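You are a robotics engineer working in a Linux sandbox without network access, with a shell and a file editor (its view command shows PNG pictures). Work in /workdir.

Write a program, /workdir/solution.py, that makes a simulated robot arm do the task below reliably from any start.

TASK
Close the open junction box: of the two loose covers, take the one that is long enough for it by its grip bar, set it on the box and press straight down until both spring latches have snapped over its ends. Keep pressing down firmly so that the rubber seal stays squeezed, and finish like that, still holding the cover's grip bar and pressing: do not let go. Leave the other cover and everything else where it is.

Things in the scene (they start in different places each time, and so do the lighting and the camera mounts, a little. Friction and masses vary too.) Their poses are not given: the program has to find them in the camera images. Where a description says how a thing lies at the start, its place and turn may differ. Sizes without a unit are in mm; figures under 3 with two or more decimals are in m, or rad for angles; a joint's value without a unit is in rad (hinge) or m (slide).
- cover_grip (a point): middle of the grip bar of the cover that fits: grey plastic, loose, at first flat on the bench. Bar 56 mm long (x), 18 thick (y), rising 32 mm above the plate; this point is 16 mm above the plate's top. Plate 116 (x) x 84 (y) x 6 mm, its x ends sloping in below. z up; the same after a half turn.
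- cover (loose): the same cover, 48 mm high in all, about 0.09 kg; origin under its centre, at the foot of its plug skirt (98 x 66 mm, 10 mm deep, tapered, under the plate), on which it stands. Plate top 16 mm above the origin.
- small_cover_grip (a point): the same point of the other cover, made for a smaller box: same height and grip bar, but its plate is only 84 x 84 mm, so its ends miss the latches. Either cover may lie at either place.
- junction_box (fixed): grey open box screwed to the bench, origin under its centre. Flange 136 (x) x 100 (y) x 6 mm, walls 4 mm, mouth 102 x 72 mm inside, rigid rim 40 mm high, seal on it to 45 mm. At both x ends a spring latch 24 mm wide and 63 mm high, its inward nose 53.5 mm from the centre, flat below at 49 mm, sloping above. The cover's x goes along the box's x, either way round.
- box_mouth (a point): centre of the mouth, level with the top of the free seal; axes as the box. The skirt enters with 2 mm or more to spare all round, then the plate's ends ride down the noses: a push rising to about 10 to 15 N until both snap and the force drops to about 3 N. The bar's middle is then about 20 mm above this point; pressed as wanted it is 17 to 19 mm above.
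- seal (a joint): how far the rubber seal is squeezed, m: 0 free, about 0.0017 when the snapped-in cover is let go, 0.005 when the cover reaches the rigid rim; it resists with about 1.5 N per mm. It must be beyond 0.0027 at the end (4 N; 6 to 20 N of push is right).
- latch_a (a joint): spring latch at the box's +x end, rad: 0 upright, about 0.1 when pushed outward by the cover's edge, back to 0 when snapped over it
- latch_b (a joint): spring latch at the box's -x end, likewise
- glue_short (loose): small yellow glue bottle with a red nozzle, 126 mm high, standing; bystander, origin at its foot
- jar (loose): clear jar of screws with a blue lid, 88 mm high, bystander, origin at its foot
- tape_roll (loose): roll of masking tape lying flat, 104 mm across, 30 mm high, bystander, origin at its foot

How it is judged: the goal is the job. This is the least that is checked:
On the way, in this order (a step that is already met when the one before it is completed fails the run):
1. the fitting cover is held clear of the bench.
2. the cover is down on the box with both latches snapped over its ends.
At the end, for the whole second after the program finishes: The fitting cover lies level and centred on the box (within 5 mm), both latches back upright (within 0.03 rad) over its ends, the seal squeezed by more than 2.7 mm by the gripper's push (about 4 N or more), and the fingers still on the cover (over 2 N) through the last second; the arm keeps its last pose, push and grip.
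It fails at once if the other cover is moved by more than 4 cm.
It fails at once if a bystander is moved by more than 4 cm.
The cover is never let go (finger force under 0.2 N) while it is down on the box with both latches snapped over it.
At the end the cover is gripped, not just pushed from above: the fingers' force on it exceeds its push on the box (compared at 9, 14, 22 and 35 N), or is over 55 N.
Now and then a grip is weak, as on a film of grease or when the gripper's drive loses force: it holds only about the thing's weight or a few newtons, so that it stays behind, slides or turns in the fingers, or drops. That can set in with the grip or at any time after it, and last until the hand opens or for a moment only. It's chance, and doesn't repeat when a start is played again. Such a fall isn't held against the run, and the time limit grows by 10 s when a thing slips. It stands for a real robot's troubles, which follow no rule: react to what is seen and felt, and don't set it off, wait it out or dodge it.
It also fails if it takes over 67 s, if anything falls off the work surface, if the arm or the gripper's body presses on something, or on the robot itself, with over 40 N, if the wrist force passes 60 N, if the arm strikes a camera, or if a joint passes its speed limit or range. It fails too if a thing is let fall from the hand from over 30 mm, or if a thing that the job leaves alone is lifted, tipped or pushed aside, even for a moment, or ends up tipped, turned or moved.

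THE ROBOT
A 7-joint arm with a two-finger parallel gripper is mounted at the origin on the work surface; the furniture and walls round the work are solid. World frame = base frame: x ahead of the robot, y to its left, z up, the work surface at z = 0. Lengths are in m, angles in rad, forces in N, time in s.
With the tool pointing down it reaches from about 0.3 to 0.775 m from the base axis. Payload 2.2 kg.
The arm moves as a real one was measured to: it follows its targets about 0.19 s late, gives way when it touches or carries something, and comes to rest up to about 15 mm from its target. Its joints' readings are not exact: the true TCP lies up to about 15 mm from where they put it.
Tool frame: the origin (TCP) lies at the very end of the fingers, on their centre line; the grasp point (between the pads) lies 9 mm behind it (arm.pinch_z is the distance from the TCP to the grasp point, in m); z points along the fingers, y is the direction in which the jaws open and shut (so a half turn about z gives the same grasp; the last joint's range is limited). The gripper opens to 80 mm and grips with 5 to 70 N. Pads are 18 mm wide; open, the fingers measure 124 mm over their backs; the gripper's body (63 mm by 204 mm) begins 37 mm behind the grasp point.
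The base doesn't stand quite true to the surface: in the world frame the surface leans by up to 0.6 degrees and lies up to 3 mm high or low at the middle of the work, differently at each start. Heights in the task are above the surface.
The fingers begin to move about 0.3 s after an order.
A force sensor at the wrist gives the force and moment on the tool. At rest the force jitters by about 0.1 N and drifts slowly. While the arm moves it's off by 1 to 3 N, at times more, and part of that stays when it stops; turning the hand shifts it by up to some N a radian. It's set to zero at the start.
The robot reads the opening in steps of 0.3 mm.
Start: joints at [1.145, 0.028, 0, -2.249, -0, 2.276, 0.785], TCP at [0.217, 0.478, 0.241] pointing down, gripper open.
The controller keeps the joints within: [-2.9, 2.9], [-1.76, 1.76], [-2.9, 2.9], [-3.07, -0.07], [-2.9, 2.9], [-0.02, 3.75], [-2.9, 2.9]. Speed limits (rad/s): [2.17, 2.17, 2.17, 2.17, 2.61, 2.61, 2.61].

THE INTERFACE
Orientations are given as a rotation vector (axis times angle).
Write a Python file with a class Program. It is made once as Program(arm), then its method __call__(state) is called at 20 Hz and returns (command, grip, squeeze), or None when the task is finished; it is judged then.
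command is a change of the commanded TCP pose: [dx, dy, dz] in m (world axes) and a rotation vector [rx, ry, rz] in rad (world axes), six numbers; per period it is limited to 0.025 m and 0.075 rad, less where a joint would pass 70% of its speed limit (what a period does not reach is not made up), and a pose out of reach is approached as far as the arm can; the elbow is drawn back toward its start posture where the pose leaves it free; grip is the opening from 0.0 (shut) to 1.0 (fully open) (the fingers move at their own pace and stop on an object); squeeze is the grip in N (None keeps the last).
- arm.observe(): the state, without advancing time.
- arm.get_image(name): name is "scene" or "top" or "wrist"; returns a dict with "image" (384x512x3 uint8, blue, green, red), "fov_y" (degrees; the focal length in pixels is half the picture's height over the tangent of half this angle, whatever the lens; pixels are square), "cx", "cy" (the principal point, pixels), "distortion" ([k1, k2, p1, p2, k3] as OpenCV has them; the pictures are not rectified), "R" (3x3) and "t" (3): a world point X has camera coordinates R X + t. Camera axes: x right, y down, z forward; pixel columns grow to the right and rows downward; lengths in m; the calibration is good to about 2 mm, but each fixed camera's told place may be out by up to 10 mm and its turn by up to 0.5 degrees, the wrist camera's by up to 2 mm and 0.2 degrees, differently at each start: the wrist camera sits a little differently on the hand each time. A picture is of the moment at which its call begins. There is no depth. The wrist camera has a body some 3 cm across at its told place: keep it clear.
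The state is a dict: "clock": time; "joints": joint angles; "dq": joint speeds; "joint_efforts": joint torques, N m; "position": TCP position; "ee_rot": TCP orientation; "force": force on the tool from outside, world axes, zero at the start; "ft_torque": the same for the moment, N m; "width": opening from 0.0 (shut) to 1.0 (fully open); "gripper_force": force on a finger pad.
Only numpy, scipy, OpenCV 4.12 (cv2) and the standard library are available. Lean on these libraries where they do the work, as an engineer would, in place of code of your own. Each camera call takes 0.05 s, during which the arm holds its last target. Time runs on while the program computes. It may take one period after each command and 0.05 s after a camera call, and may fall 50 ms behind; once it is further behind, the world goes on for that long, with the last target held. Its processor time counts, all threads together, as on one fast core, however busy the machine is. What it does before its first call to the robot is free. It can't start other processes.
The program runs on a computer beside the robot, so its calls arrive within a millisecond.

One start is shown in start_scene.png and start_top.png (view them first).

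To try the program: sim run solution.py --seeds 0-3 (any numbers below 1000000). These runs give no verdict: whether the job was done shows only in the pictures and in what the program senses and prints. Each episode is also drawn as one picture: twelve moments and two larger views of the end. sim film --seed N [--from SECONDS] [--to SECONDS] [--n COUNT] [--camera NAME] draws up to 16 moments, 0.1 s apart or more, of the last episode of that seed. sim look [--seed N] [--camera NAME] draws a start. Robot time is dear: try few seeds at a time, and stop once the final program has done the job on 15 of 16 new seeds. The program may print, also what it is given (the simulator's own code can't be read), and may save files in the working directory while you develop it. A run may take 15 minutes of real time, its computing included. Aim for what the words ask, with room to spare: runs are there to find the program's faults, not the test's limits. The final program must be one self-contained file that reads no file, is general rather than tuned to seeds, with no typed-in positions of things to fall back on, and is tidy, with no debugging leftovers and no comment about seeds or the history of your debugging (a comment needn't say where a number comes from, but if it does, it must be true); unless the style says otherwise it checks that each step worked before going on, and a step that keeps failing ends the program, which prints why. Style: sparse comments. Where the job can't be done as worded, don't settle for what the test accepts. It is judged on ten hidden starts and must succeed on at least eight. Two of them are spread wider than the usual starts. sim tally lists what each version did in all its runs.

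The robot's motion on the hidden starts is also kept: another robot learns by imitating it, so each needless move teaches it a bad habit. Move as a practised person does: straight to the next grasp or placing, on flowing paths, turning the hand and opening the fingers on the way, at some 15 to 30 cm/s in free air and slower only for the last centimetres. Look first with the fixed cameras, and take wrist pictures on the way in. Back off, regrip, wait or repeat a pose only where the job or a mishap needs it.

View /workdir/start_scene.png

View /workdir/start_top.png

```bash
cd /workdir; ls -la; sim --help; sim run --help; sim look --help; sim film --help; nproc; python3 -c "import cv2,scipy;print(cv2.__version__,scipy.__version__)"
```

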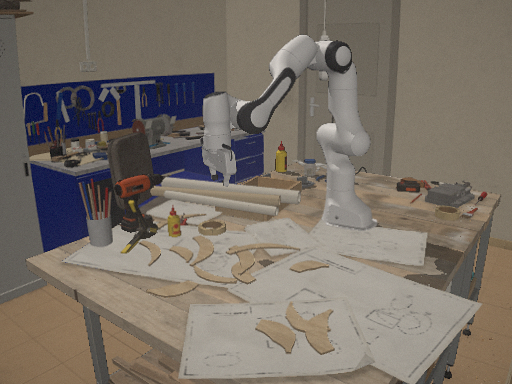

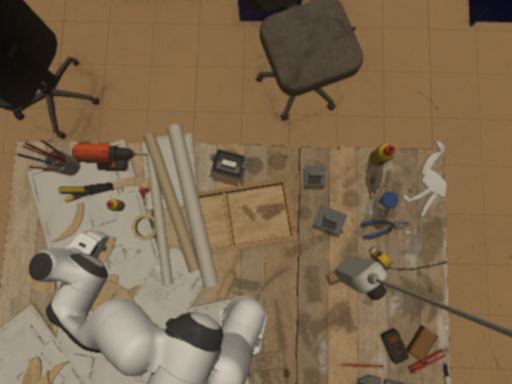

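```text
total 568
drwxr-xr-x  3 agent agent   4096 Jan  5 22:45 .
drwxr-xr-x 23 root  root    4096 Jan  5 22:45 ..
drwxr-xr-x  2 agent agent   4096 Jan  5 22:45 pics
-rw-r--r--  1 agent agent 327131 Jan  1  1970 start_scene.png
-rw-r--r--  1 agent agent 239999 Jan  1  1970 start_top.png
usage: sim [-h] {run,look,film,tally} ...

positional arguments:
  {run,look,film,tally}

options:
  -h, --help            show this help message and exit
usage: sim run [-h] [--seeds SEEDS] [--film] program

positional arguments:
  program

options:
  -h, --help     show this help message and exit
  --seeds SEEDS
  --film
usage: sim look [-h] [--seed SEED] [--camera CAMERA]

options:
  -h, --help       show this help message and exit
  --seed SEED
  --camera CAMERA
usage: sim film [-h] [--seed SEED] [--from START] [--to STOP] [--n N]
                [--camera CAMERA]

options:
  -h, --help       show this help message and exit
  --seed SEED
  --from START
  --to STOP
  --n N
  --camera CAMERA
4
4.12.0 1.16.1
```

```bash
cd /workdir; mkdir -p d; cat > cap.py <<'E'
import numpy as np, pickle, time, os
class Program:
    def __init__(s, arm):
        s.arm=arm
        print([a for a in dir(arm) if not a.startswith('_')], arm.pinch_z)
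    def __call__(s, st):
        ims={n:s.arm.get_image(n) for n in ('top','scene','wrist')}
        np.set_printoptions(precision=4,suppress=True)
        print(st)
        for n,i in ims.items():
            print(n,{k:v for k,v in i.items() if k!='image'}, -np.array(i['R']).T@i['t'])
        f='d/s_%d.pkl'%(time.time()*1000); print(f)
        pickle.dump((st,ims),open(f,'wb'))
        return None
E
time sim run cap.py --seeds 0-1; ls d pics; sim look --seed 2 --camera top; sim tally
```

```text
seed 0: ran (1.45 s)
  peaks (forces smoothed over 0.04 s; joint_speed as a share of its limit): {'wrist_N': 0.05, 'joint_speed': 0.0}
  printed:
    ['PlanningError', 'get_image', 'observe', 'pinch_z'] 0.0088
    {'clock': 0.0, 'joints': array([ 1.1449,  0.0267, -0.0011, -2.2481, -0.    ,  2.2765,  0.7854]), 'dq': array([-0.0028, -0.0011, -0.0023, -0.0003,  0.0014,  0.0039,  0.0005]), 'joint_efforts': array([  0.0759, -28.998 ,   0.1755,  20.6118,   0.4644,   2.1943,
            -0.0528]), 'position': array([0.2176, 0.4782, 0.242 ]), 'ee_rot': array([-2.641 , -1.6998, -0.0022]), 'force': array([0., 0., 0.]), 'ft_torque': array([-0.0019, -0.0012, -0.0029]), 'gripper_force': 0.0, 'width': 0.9994285714285716}
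    top {'fov_y': 59.04132352226559, 'cx': 257.9344608293068, 'cy': 194.81795388204458, 'distortion': array([-0.0031,  0.    ,  0.    ,  0.    ,  0.    ]), 'R': array([[-0.0002, -1.    , -0.004 ],
           [-0.9939,  0.0006, -0.1107],
           [ 0.1107,  0.004 , -0.9938]]), 't': array([-0.0326,  0.4679,  1.3262])} [ 0.3182 -0.0381  1.3697]
    scene {'fov_y': 47.164902075544965, 'cx': 255.4709266694987, 'cy': 186.28859583381305, 'distortion': array([-0.1523,  0.    ,  0.    ,  0.    ,  0.    ]), 'R': array([[-0.8195, -0.5724, -0.0281],
           [-0.1461,  0.2561, -0.9555],
           [ 0.5541, -0.779 , -0.2935]]), 't': array([0.3078, 0.1239, 1.7829])} [-0.7176  1.5332  0.6504]
    wrist {'fov_y': 66.04856082977706, 'cx': 254.6406409821241, 'cy': 186.78345564080448, 'distortion': array([-0.0682,  0.    ,  0.    ,  0.    ,  0.    ]), 'R': array([[ 0.9102, -0.4141, -0.0001],
           [-0.3906, -0.8587,  0.3317],
           [-0.1375, -0.3019, -0.9434]]), 't': array([-0.0007,  0.4518,  0.5141])} [0.2477 0.5429 0.3351]
    d/s_1799214709233.pkl
seed 1: ran (1.45 s)
  peaks (forces smoothed over 0.04 s; joint_speed as a share of its limit): {'wrist_N': 0.04, 'joint_speed': 0.0}
  printed:
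    ['PlanningError', 'get_image', 'observe', 'pinch_z'] 0.0088
    {'clock': 0.0, 'joints': array([ 1.1449,  0.0267, -0.0012, -2.2481,  0.    ,  2.2765,  0.7854]), 'dq': array([-0.0024,  0.0004,  0.0034,  0.0029,  0.0019,  0.002 ,  0.0015]), 'joint_efforts': array([ -0.0754, -28.7919,   0.0325,  20.715 ,   0.4774,   2.2137,
            -0.0532]), 'position': array([0.2176, 0.4782, 0.242 ]), 'ee_rot': array([-2.641 , -1.6998, -0.0022]), 'force': array([0., 0., 0.]), 'ft_torque': array([ 0.0028, -0.0065,  0.0019]), 'gripper_force': 0.0, 'width': 0.9994285714285716}
    top {'fov_y': 59.04132352226559, 'cx': 257.9344608293068, 'cy': 194.81795388204458, 'distortion': array([-0.0031,  0.    ,  0.    ,  0.    ,  0.    ]), 'R': array([[-0.0191, -0.9998,  0.003 ],
           [-0.9967,  0.0188, -0.0786],
           [ 0.0785, -0.0045, -0.9969]]), 't': array([-0.0369,  0.4306,  1.3304])} [ 0.324  -0.039   1.3603]
    scene {'fov_y': 47.164902075544965, 'cx': 255.4709266694987, 'cy': 186.28859583381305, 'distortion': array([-0.1523,  0.    ,  0.    ,  0.    ,  0.    ]), 'R': array([[-0.8045, -0.594 ,  0.0008],
           [-0.1745,  0.235 , -0.9562],
           [ 0.5678, -0.7694, -0.2928]]), 't': array([0.3654, 0.1307, 1.7811])} [-0.6944  1.5567  0.6461]
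    wrist {'fov_y': 66.04856082977706, 'cx': 254.6406409821241, 'cy': 186.78345564080448, 'distortion': array([-0.0682,  0.    ,  0.    ,  0.    ,  0.    ]), 'R': array([[ 0.9102, -0.4141, -0.0001],
           [-0.3906, -0.8587,  0.3317],
           [-0.1375, -0.3019, -0.9434]]), 't': array([-0.0007,  0.4518,  0.5141])} [0.2478 0.5429 0.3351]
    d/s_1799214709230.pkl
2 run
d:
s_1799214709230.pkl
s_1799214709233.pkl

pics:
picture: /workdir/pics/look_1.png
version 1, cap.py: 2 runs, on seeds 0-1; peak wrist force 0 N, highest fall 0 mm, largest shift of a thing to be left alone 0 mm
The program as it stands hasn't run.

real	0m11.336s
user	0m0.034s
sys	0m0.015s
```

```bash
cd /workdir; sed -i '/print(st)/d;/print(n,/s/print.*/pass/;/dir(arm)/d' cap.py; sim run cap.py --seeds 0-15 | grep -E "^seed|d/s_" | paste - - | awk '{gsub(":","",$2); system("mv "$NF" d/start"$2".pkl")}'; rm d/s_*; ls d; cat > v.py <<'E'
import pickle,cv2,numpy as np
T=[pickle.load(open(f'd/start{i}.pkl','rb'))[1]['top']['image'] for i in range(16)]
for k in range(2):
  C=[cv2.resize(t[110:330,100:450],None,fx=2.2,fy=2.2,interpolation=cv2.INTER_CUBIC) for t in T[8*k:8*k+8]]
  cv2.imwrite(f'm{k}.png',np.vstack([np.hstack(C[i:i+2]) for i in range(0,8,2)]))
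E
python3 v.py
```

View /workdir/m0.png

View /workdir/m1.png

```text
start0.pkl
start1.pkl
start10.pkl
start11.pkl
start12.pkl
start13.pkl
start14.pkl
start15.pkl
start2.pkl
start3.pkl
start4.pkl
start5.pkl
start6.pkl
start7.pkl
start8.pkl
start9.pkl
```

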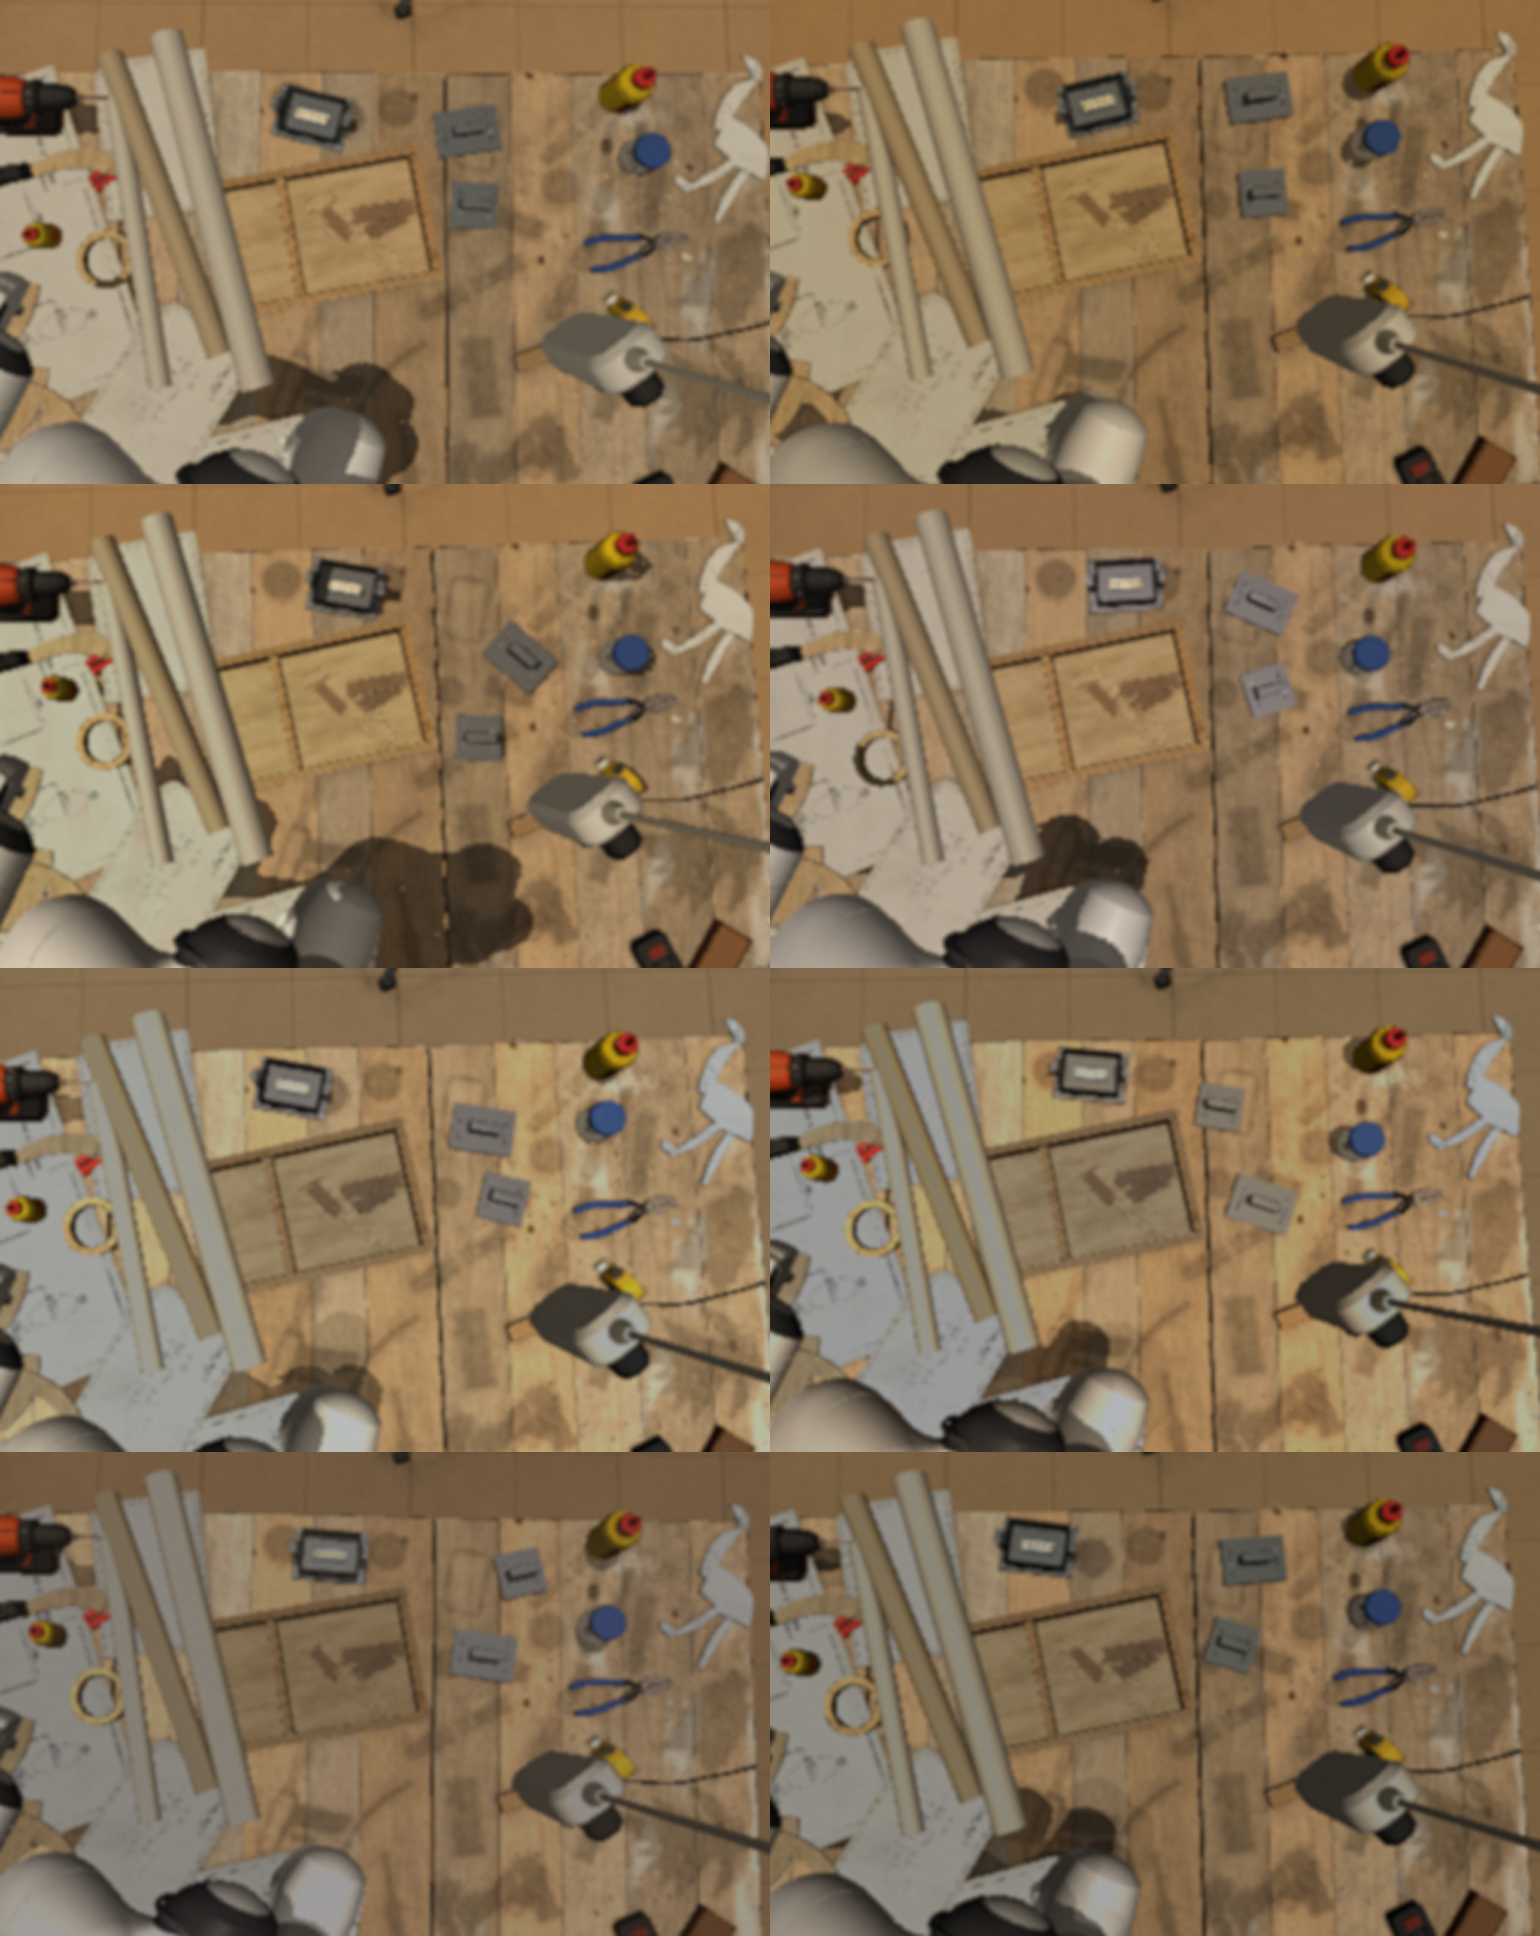

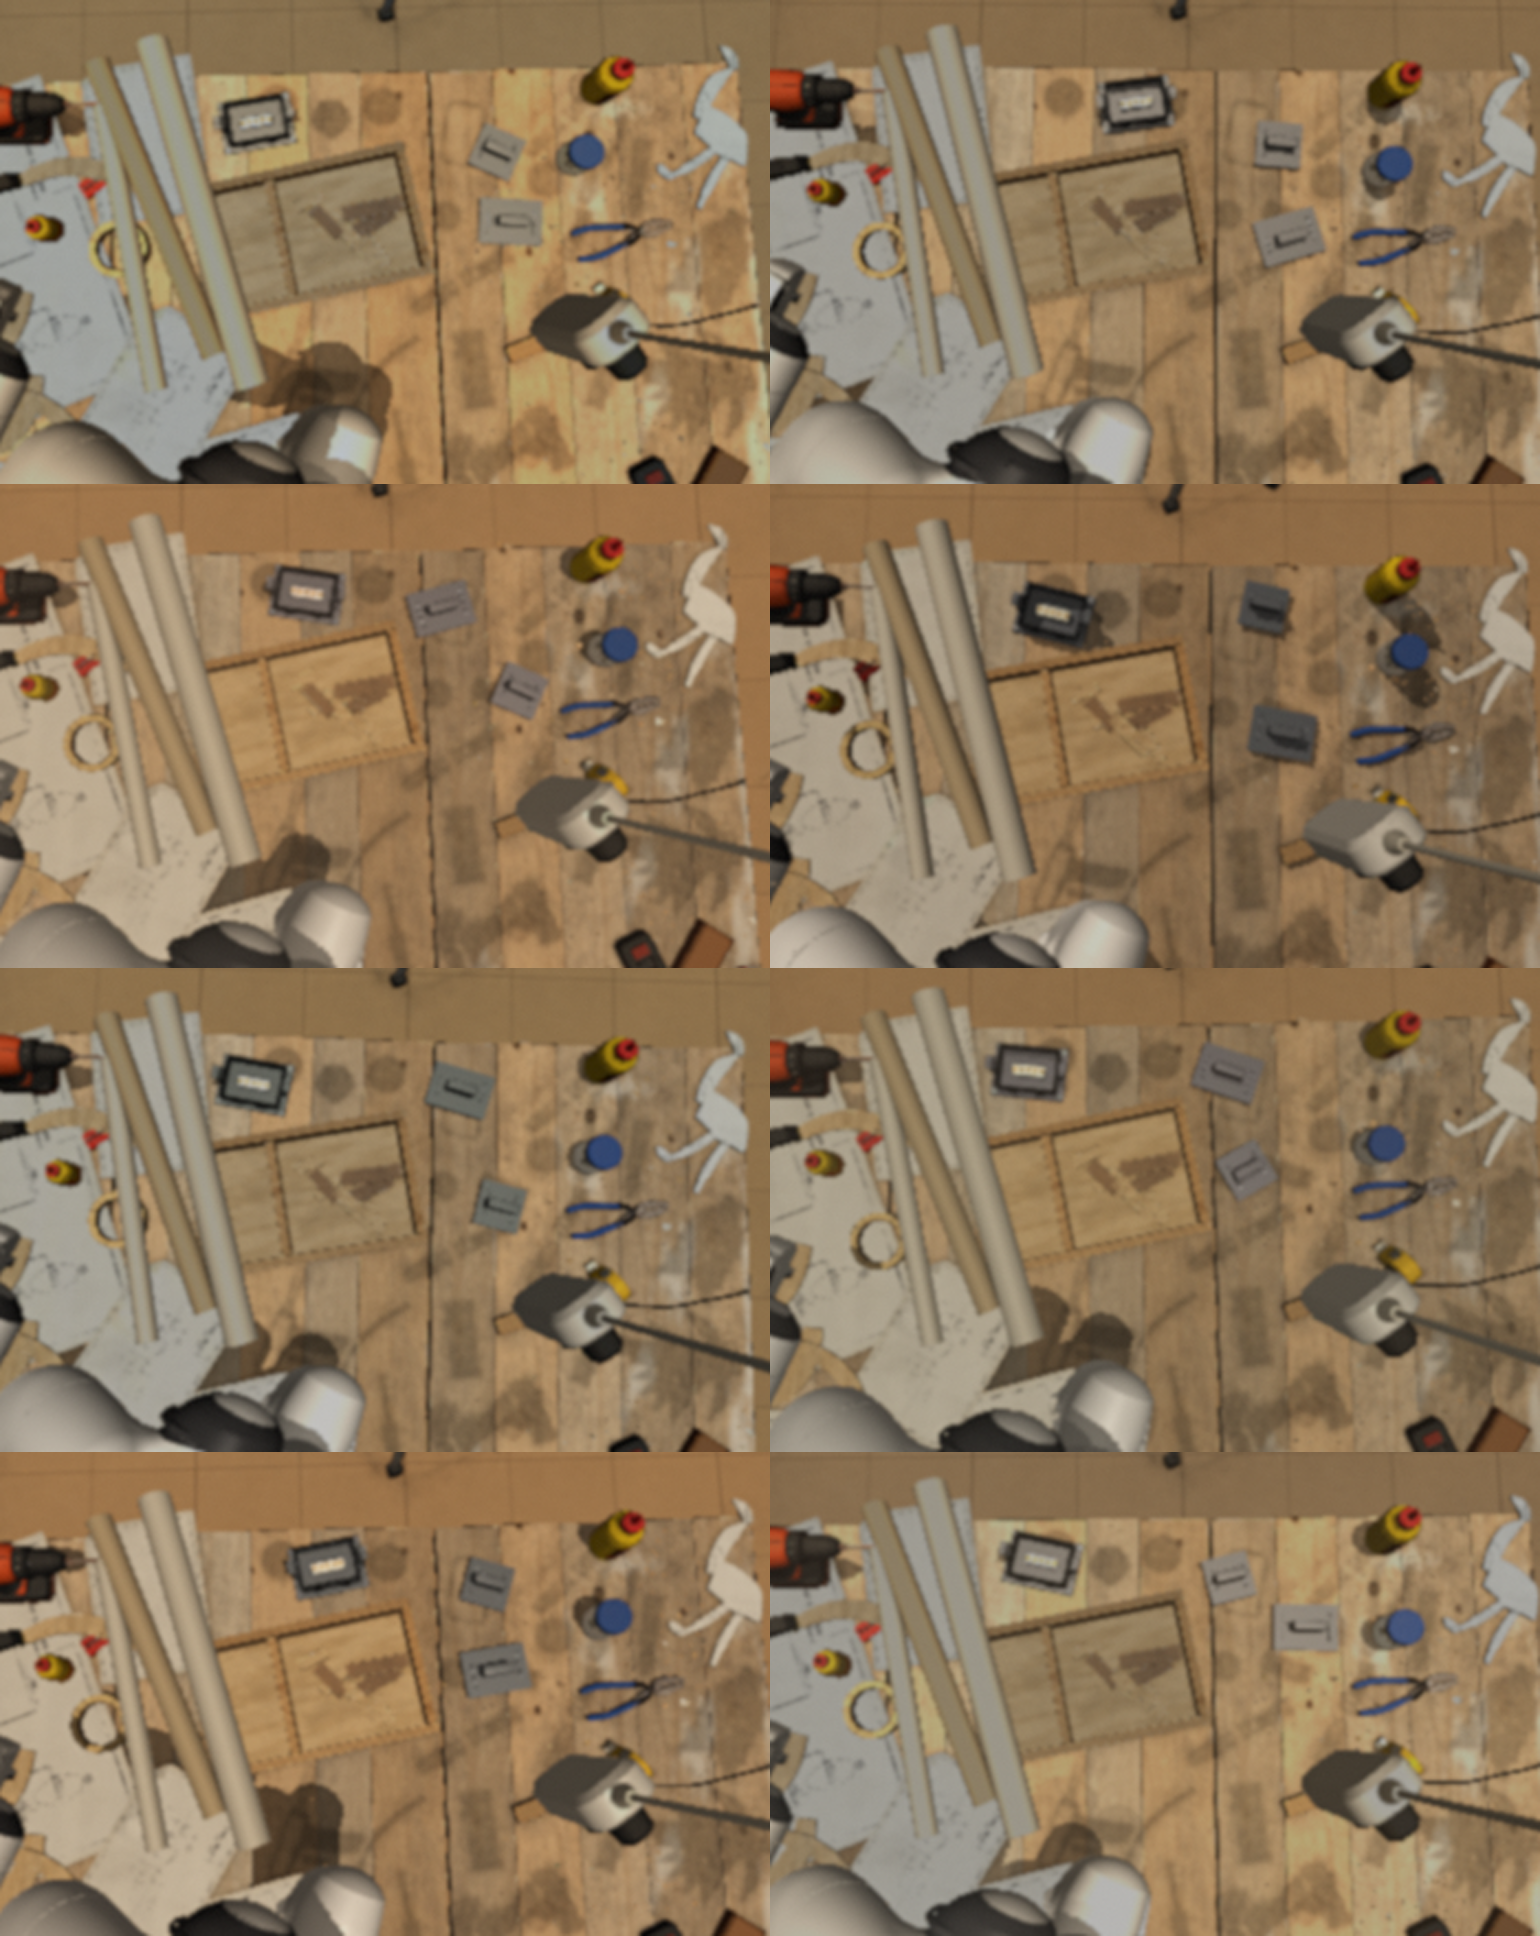

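```bash
cd /workdir; cat > vis.py <<'E'
import cv2
import numpy as np
from scipy.optimize import least_squares
from scipy.spatial.transform import Rotation as Rot

cv2.setNumThreads(1)


def pose(p, R):
    T = np.eye(4)
    T[:3, :3], T[:3, 3] = R, p
    return T


def flat_pose(x, y, z, yaw):
    return pose([x, y, z], Rot.from_euler("z", yaw).as_matrix())


def yaw_of(T):
    return np.arctan2(T[1, 0], T[0, 0])


def apply(T, X):
    return np.asarray(X) @ T[:3, :3].T + T[:3, 3]


class View:
    """A picture with its calibration."""

    def __init__(self, shot):
        self.image = shot["image"]
        self.h, self.w = self.image.shape[:2]
        self.f = self.h / 2 / np.tan(np.radians(shot["fov_y"]) / 2)
        self.K = np.array([[self.f, 0, shot["cx"]], [0, self.f, shot["cy"]], [0, 0, 1]])
        self.dist = np.asarray(shot["distortion"], float)
        self.T = pose(shot["t"], shot["R"])
        self.centre = np.linalg.inv(self.T)[:3, 3]

    def project(self, X):
        P = apply(self.T, X)
        P[:, 2] = np.maximum(P[:, 2], np.hypot(P[:, 0], P[:, 1]) / 1.3 + 1e-6)
        return cv2.projectPoints(P, np.zeros(3), np.zeros(3), self.K, self.dist)[0][:, 0]

    def plan(self, picture, frame, shape, step):
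        """Resample a picture onto the xy plane of a frame: columns along x, rows along y."""
        M = self.T @ frame
        grid = np.array([[step, 0, -step * (shape[0] - 1) / 2], [0, step, -step * (shape[1] - 1) / 2], [0, 0, 1]])
        H = M[:3, [0, 1, 3]] @ grid
        u, v = cv2.initUndistortRectifyMap(self.K, self.dist, np.linalg.inv(H), np.eye(3), shape, cv2.CV_32FC1)
        return cv2.remap(picture, u, v, cv2.INTER_LINEAR, borderMode=cv2.BORDER_REPLICATE)


STEP = 0.004


def patch(a, w, h, x=0.0, y=0.0):
    """Mean of a plan over a w by h rectangle lying (x, y) from each cell."""
    size = [2 * int(round((s / STEP - 1) / 2)) + 1 for s in (w, h)]
    shift = np.float32([[1, 0, -x / STEP], [0, 1, -y / STEP]])
    return cv2.warpAffine(cv2.blur(a, size), shift, a.shape[::-1], borderMode=cv2.BORDER_REPLICATE)


def sides(a, hx, hy, thick):
    return np.array([patch(a, thick, 1.4 * hy, s * hx, 0) for s in (1, -1)]
                    + [patch(a, 1.4 * hx, thick, 0, s * hy) for s in (1, -1)])


def cover_score(warm, light, half):
    inner, outer = sides(warm, half - 0.007, 0.035, 0.004), sides(warm, half + 0.008, 0.050, 0.004)
    step = outer - inner
    middle = patch(warm, 2 * half - 0.03, 0.05)
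    rim = sides(light, half - 0.007, 0.035, 0.004)
    uneven = np.abs(inner - middle).max(0) + 0.25 * np.abs(rim.mean(0) - patch(light, 2 * half - 0.03, 0.05))
    return 0.6 * step.min(0) + 0.4 * step.mean(0) - uneven


def box_score(warm, light):
    seal = sides(light, 0.053, 0.038, 0.004)
    inside = patch(light, 0.076, 0.044)
    grey = sides(warm, 0.082, 0.064, 0.004) - patch(warm, 0.1, 0.068)
    around = sides(light, 0.082, 0.064, 0.004) - seal
    dark = inside - seal
    return np.minimum(0.5 * (dark.min(0) + dark.mean(0)), np.minimum(2 * around.min(0), 5 * grey.mean(0)))


def survey(view):
    """Best place in a top view for the box and either cover: {name: (score, pose)}."""
    log = np.log(view.image.astype(np.float32) + 6)
    warm, light = log[..., 2] - log[..., 0], log.mean(2)
    kinds = {"box": (0.045, box_score),
             "cover": (0.016, lambda w, l: cover_score(w, l, 0.058)),
             "small": (0.016, lambda w, l: cover_score(w, l, 0.042))}

    def search(name, x, y, cells, yaws):
        z, score = kinds[name]
        best = (-np.inf, None)
        for yaw in yaws:
            frame = flat_pose(x, y, z, yaw)
            s = score(*cv2.split(view.plan(both, frame, (cells, cells), STEP)))[22:-22, 22:-22]
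            _, top, _, at = cv2.minMaxLoc(s)
            if top > best[0]:
                best = (top, frame @ flat_pose(*(np.array(at) - (len(s) - 1) / 2) * STEP, -z, 0))
        return best

    both = cv2.merge([warm, light])
    table = flat_pose(0, 0, 0.03, 0)
    plan = view.plan(warm, table, (421, 421), STEP)
    blob = cv2.GaussianBlur(plan, (0, 0), 14) - cv2.GaussianBlur(plan, (0, 0), 7)
    rows, cols = np.nonzero((blob == cv2.dilate(blob, np.ones((11, 11)))) & (blob > 0.03))
    spots = (np.c_[cols, rows][np.argsort(-blob[rows, cols])] - 210) * STEP
    spots = [s for s in spots if 0.28 < np.hypot(*s) < 0.82 and s[0] > 0]
    out = {}
    for name in kinds:
        out[name] = sorted([search(name, *s, 61, np.radians(np.arange(0, 180, 10))) for s in spots], key=lambda c: -c[0])
    return out
E
cat > t1.py <<'E'
from vis import *
import pickle,time
for i in range(16):
    st,ims=pickle.load(open(f'd/start{i}.pkl','rb'))
    v=View(ims['top']);t=time.time();o=survey(v)
    print(i,len(o['box']),round(time.time()-t,2))
    for k in o: print('   ',k,[f'{s:.2f} ({T[0,3]:.3f},{T[1,3]:.3f},{np.degrees(yaw_of(T)):.0f})' for s,T in o[k][:3]])
st,ims=pickle.load(open(f'd/start0.pkl','rb'))
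cv2.imwrite('m0.png',np.hstack([cv2.resize(ims[n]['image'],None,fx=1.8,fy=1.8) for n in ('scene','wrist')]))
T=pose(st['position'],Rot.from_rotvec(st['ee_rot']).as_matrix())
print(np.linalg.inv(View(ims['wrist']).T@T).round(4))
E
python3 t1.py
```

View /workdir/m0.png

```text
0 22 1.04
    box ['0.80 (0.596,0.031,80)', '0.15 (0.432,0.372,0)', '0.12 (0.329,0.545,100)']
    cover ['0.34 (0.573,-0.253,100)', '0.21 (0.455,0.496,120)', '0.09 (0.307,0.492,20)']
    small ['0.32 (0.436,-0.260,0)', '0.10 (0.571,-0.241,150)', '0.09 (0.420,0.460,0)']
1 22 0.64
    box ['0.82 (0.580,-0.008,100)', '0.80 (0.579,-0.011,100)', '0.22 (0.236,0.606,150)']
    cover ['0.36 (0.589,-0.304,100)', '0.09 (0.362,0.518,170)', '0.07 (0.177,-0.424,110)']
    small ['0.35 (0.416,-0.308,0)', '0.17 (0.628,0.536,0)', '0.11 (0.591,-0.320,10)']
2 28 0.83
    box ['0.78 (0.605,-0.048,70)', '0.23 (0.603,0.400,160)', '0.14 (0.432,0.376,0)']
    cover ['0.30 (0.472,-0.362,40)', '0.13 (0.360,0.500,170)', '0.06 (0.640,-0.440,90)']
    small ['0.32 (0.324,-0.280,0)', '0.12 (0.376,0.497,80)', '0.10 (0.480,-0.352,90)']
3 26 0.88
    box ['0.71 (0.608,-0.064,90)', '0.71 (0.608,-0.064,90)', '0.29 (0.241,0.595,170)']
    cover ['0.32 (0.570,-0.315,60)', '0.12 (0.320,0.476,0)', '0.06 (0.187,-0.438,120)']
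    small ['0.34 (0.409,-0.324,110)', '0.15 (0.632,0.516,0)', '0.11 (0.336,0.472,0)']
4 26 0.93
    box ['0.80 (0.595,0.043,80)', '0.22 (0.556,-0.508,140)', '0.15 (0.137,-0.477,40)']
    cover ['0.30 (0.507,-0.300,80)', '0.18 (0.439,0.475,30)', '0.13 (0.329,0.515,100)']
    small ['0.34 (0.378,-0.329,70)', '0.25 (0.443,0.479,10)', '0.13 (0.328,0.528,0)']
5 28 1.03
    box ['0.89 (0.605,-0.000,80)', '0.42 (0.164,-0.476,30)', '0.15 (0.353,-0.127,10)']
    cover ['0.31 (0.362,-0.309,70)', '0.13 (0.364,0.500,0)', '0.08 (0.424,0.593,110)']
    small ['0.29 (0.544,-0.241,80)', '0.12 (0.383,0.517,80)', '0.10 (0.366,-0.298,20)']
6 23 0.7
    box ['0.65 (0.596,-0.020,90)', '0.21 (0.167,-0.466,40)', '0.13 (0.408,0.430,20)']
    cover ['0.34 (0.419,-0.308,80)', '0.10 (0.178,-0.505,140)', '0.08 (0.360,0.496,0)']
    small ['0.35 (0.577,-0.376,10)', '0.10 (0.419,-0.321,40)', '0.07 (0.377,0.518,80)']
7 25 0.86
    box ['0.84 (0.611,0.076,80)', '0.22 (0.236,0.608,0)', '0.16 (0.148,-0.501,40)']
    cover ['0.33 (0.589,-0.320,100)', '0.13 (0.329,0.499,10)', '0.08 (0.186,-0.447,120)']
    small ['0.34 (0.432,-0.273,70)', '0.14 (0.344,0.500,0)', '0.11 (0.588,-0.332,0)']
8 27 0.96
    box ['0.76 (0.586,0.105,100)', '0.29 (0.163,-0.498,30)', '0.16 (0.461,0.457,150)']
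    cover ['0.32 (0.388,-0.356,90)', '0.11 (0.320,0.488,0)', '0.08 (0.648,0.312,0)']
    small ['0.34 (0.518,-0.335,60)', '0.23 (0.457,0.472,110)', '0.11 (0.336,0.488,0)']
9 26 0.97
    box ['0.84 (0.615,-0.056,100)', '0.34 (0.194,-0.464,40)', '0.15 (0.428,0.431,40)']
    cover ['0.31 (0.375,-0.340,110)', '0.12 (0.374,0.536,170)', '0.08 (0.431,0.604,110)']
    small ['0.28 (0.544,-0.324,0)', '0.11 (0.389,0.529,80)', '0.11 (0.371,-0.327,60)']
10 24 0.92
    box ['0.70 (0.596,0.011,80)', '0.17 (0.165,-0.468,40)', '0.17 (0.254,0.596,150)']
    cover ['0.29 (0.560,-0.240,100)', '0.10 (0.173,-0.508,130)', '0.07 (0.368,0.514,70)']
    small ['0.33 (0.405,-0.381,150)', '0.10 (0.190,-0.515,40)', '0.09 (0.559,-0.226,60)']
11 23 0.9
    box ['0.71 (0.558,0.075,60)', '0.23 (0.249,0.592,150)', '0.18 (0.404,0.368,0)']
    cover ['0.35 (0.355,-0.340,80)', '0.12 (0.328,0.496,170)', '0.09 (0.187,-0.437,120)']
    small ['0.33 (0.583,-0.308,80)', '0.13 (0.624,0.524,0)', '0.13 (0.356,-0.326,130)']
12 23 0.85
    box ['0.82 (0.583,0.132,80)', '0.32 (0.168,-0.457,40)', '0.21 (0.251,0.607,170)']
    cover ['0.30 (0.583,-0.256,80)', '0.12 (0.332,0.468,0)', '0.10 (0.176,-0.497,130)']
    small ['0.35 (0.367,-0.328,170)', '0.12 (0.348,0.468,90)', '0.12 (0.190,-0.503,30)']
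13 21 0.71
    box ['0.65 (0.600,0.124,80)', '0.21 (0.241,0.619,170)', '0.10 (0.308,-0.519,130)']
    cover ['0.30 (0.595,-0.236,70)', '0.09 (0.169,-0.504,140)', '0.05 (0.193,-0.421,120)']
    small ['0.29 (0.414,-0.267,30)', '0.09 (0.597,-0.227,30)', '0.07 (0.191,-0.502,50)']
14 22 0.8
    box ['0.80 (0.600,0.000,100)', '0.21 (0.242,0.616,170)', '0.10 (0.434,0.377,20)']
    cover ['0.38 (0.409,-0.299,100)', '0.11 (0.347,0.504,170)', '0.07 (0.200,-0.423,120)']
    small ['0.37 (0.566,-0.293,70)', '0.11 (0.363,0.501,80)', '0.11 (0.410,-0.309,150)']
15 24 0.89
    box ['0.73 (0.595,0.103,80)', '0.25 (0.174,-0.468,40)', '0.16 (0.473,0.459,160)']
    cover ['0.27 (0.472,-0.372,90)', '0.10 (0.335,0.504,170)', '0.07 (0.585,0.097,80)']
    small ['0.30 (0.564,-0.236,10)', '0.09 (0.351,0.501,170)', '0.09 (0.472,-0.362,40)']
[[ 1.000e-04 -9.428e-01 -3.333e-01  7.150e-02]
 [ 1.000e+00  1.000e-04 -1.000e-04  6.000e-04]
 [ 1.000e-04 -3.333e-01  9.428e-01 -9.300e-02]
 [ 0.000e+00  0.000e+00  0.000e+00  1.000e+00]]
```

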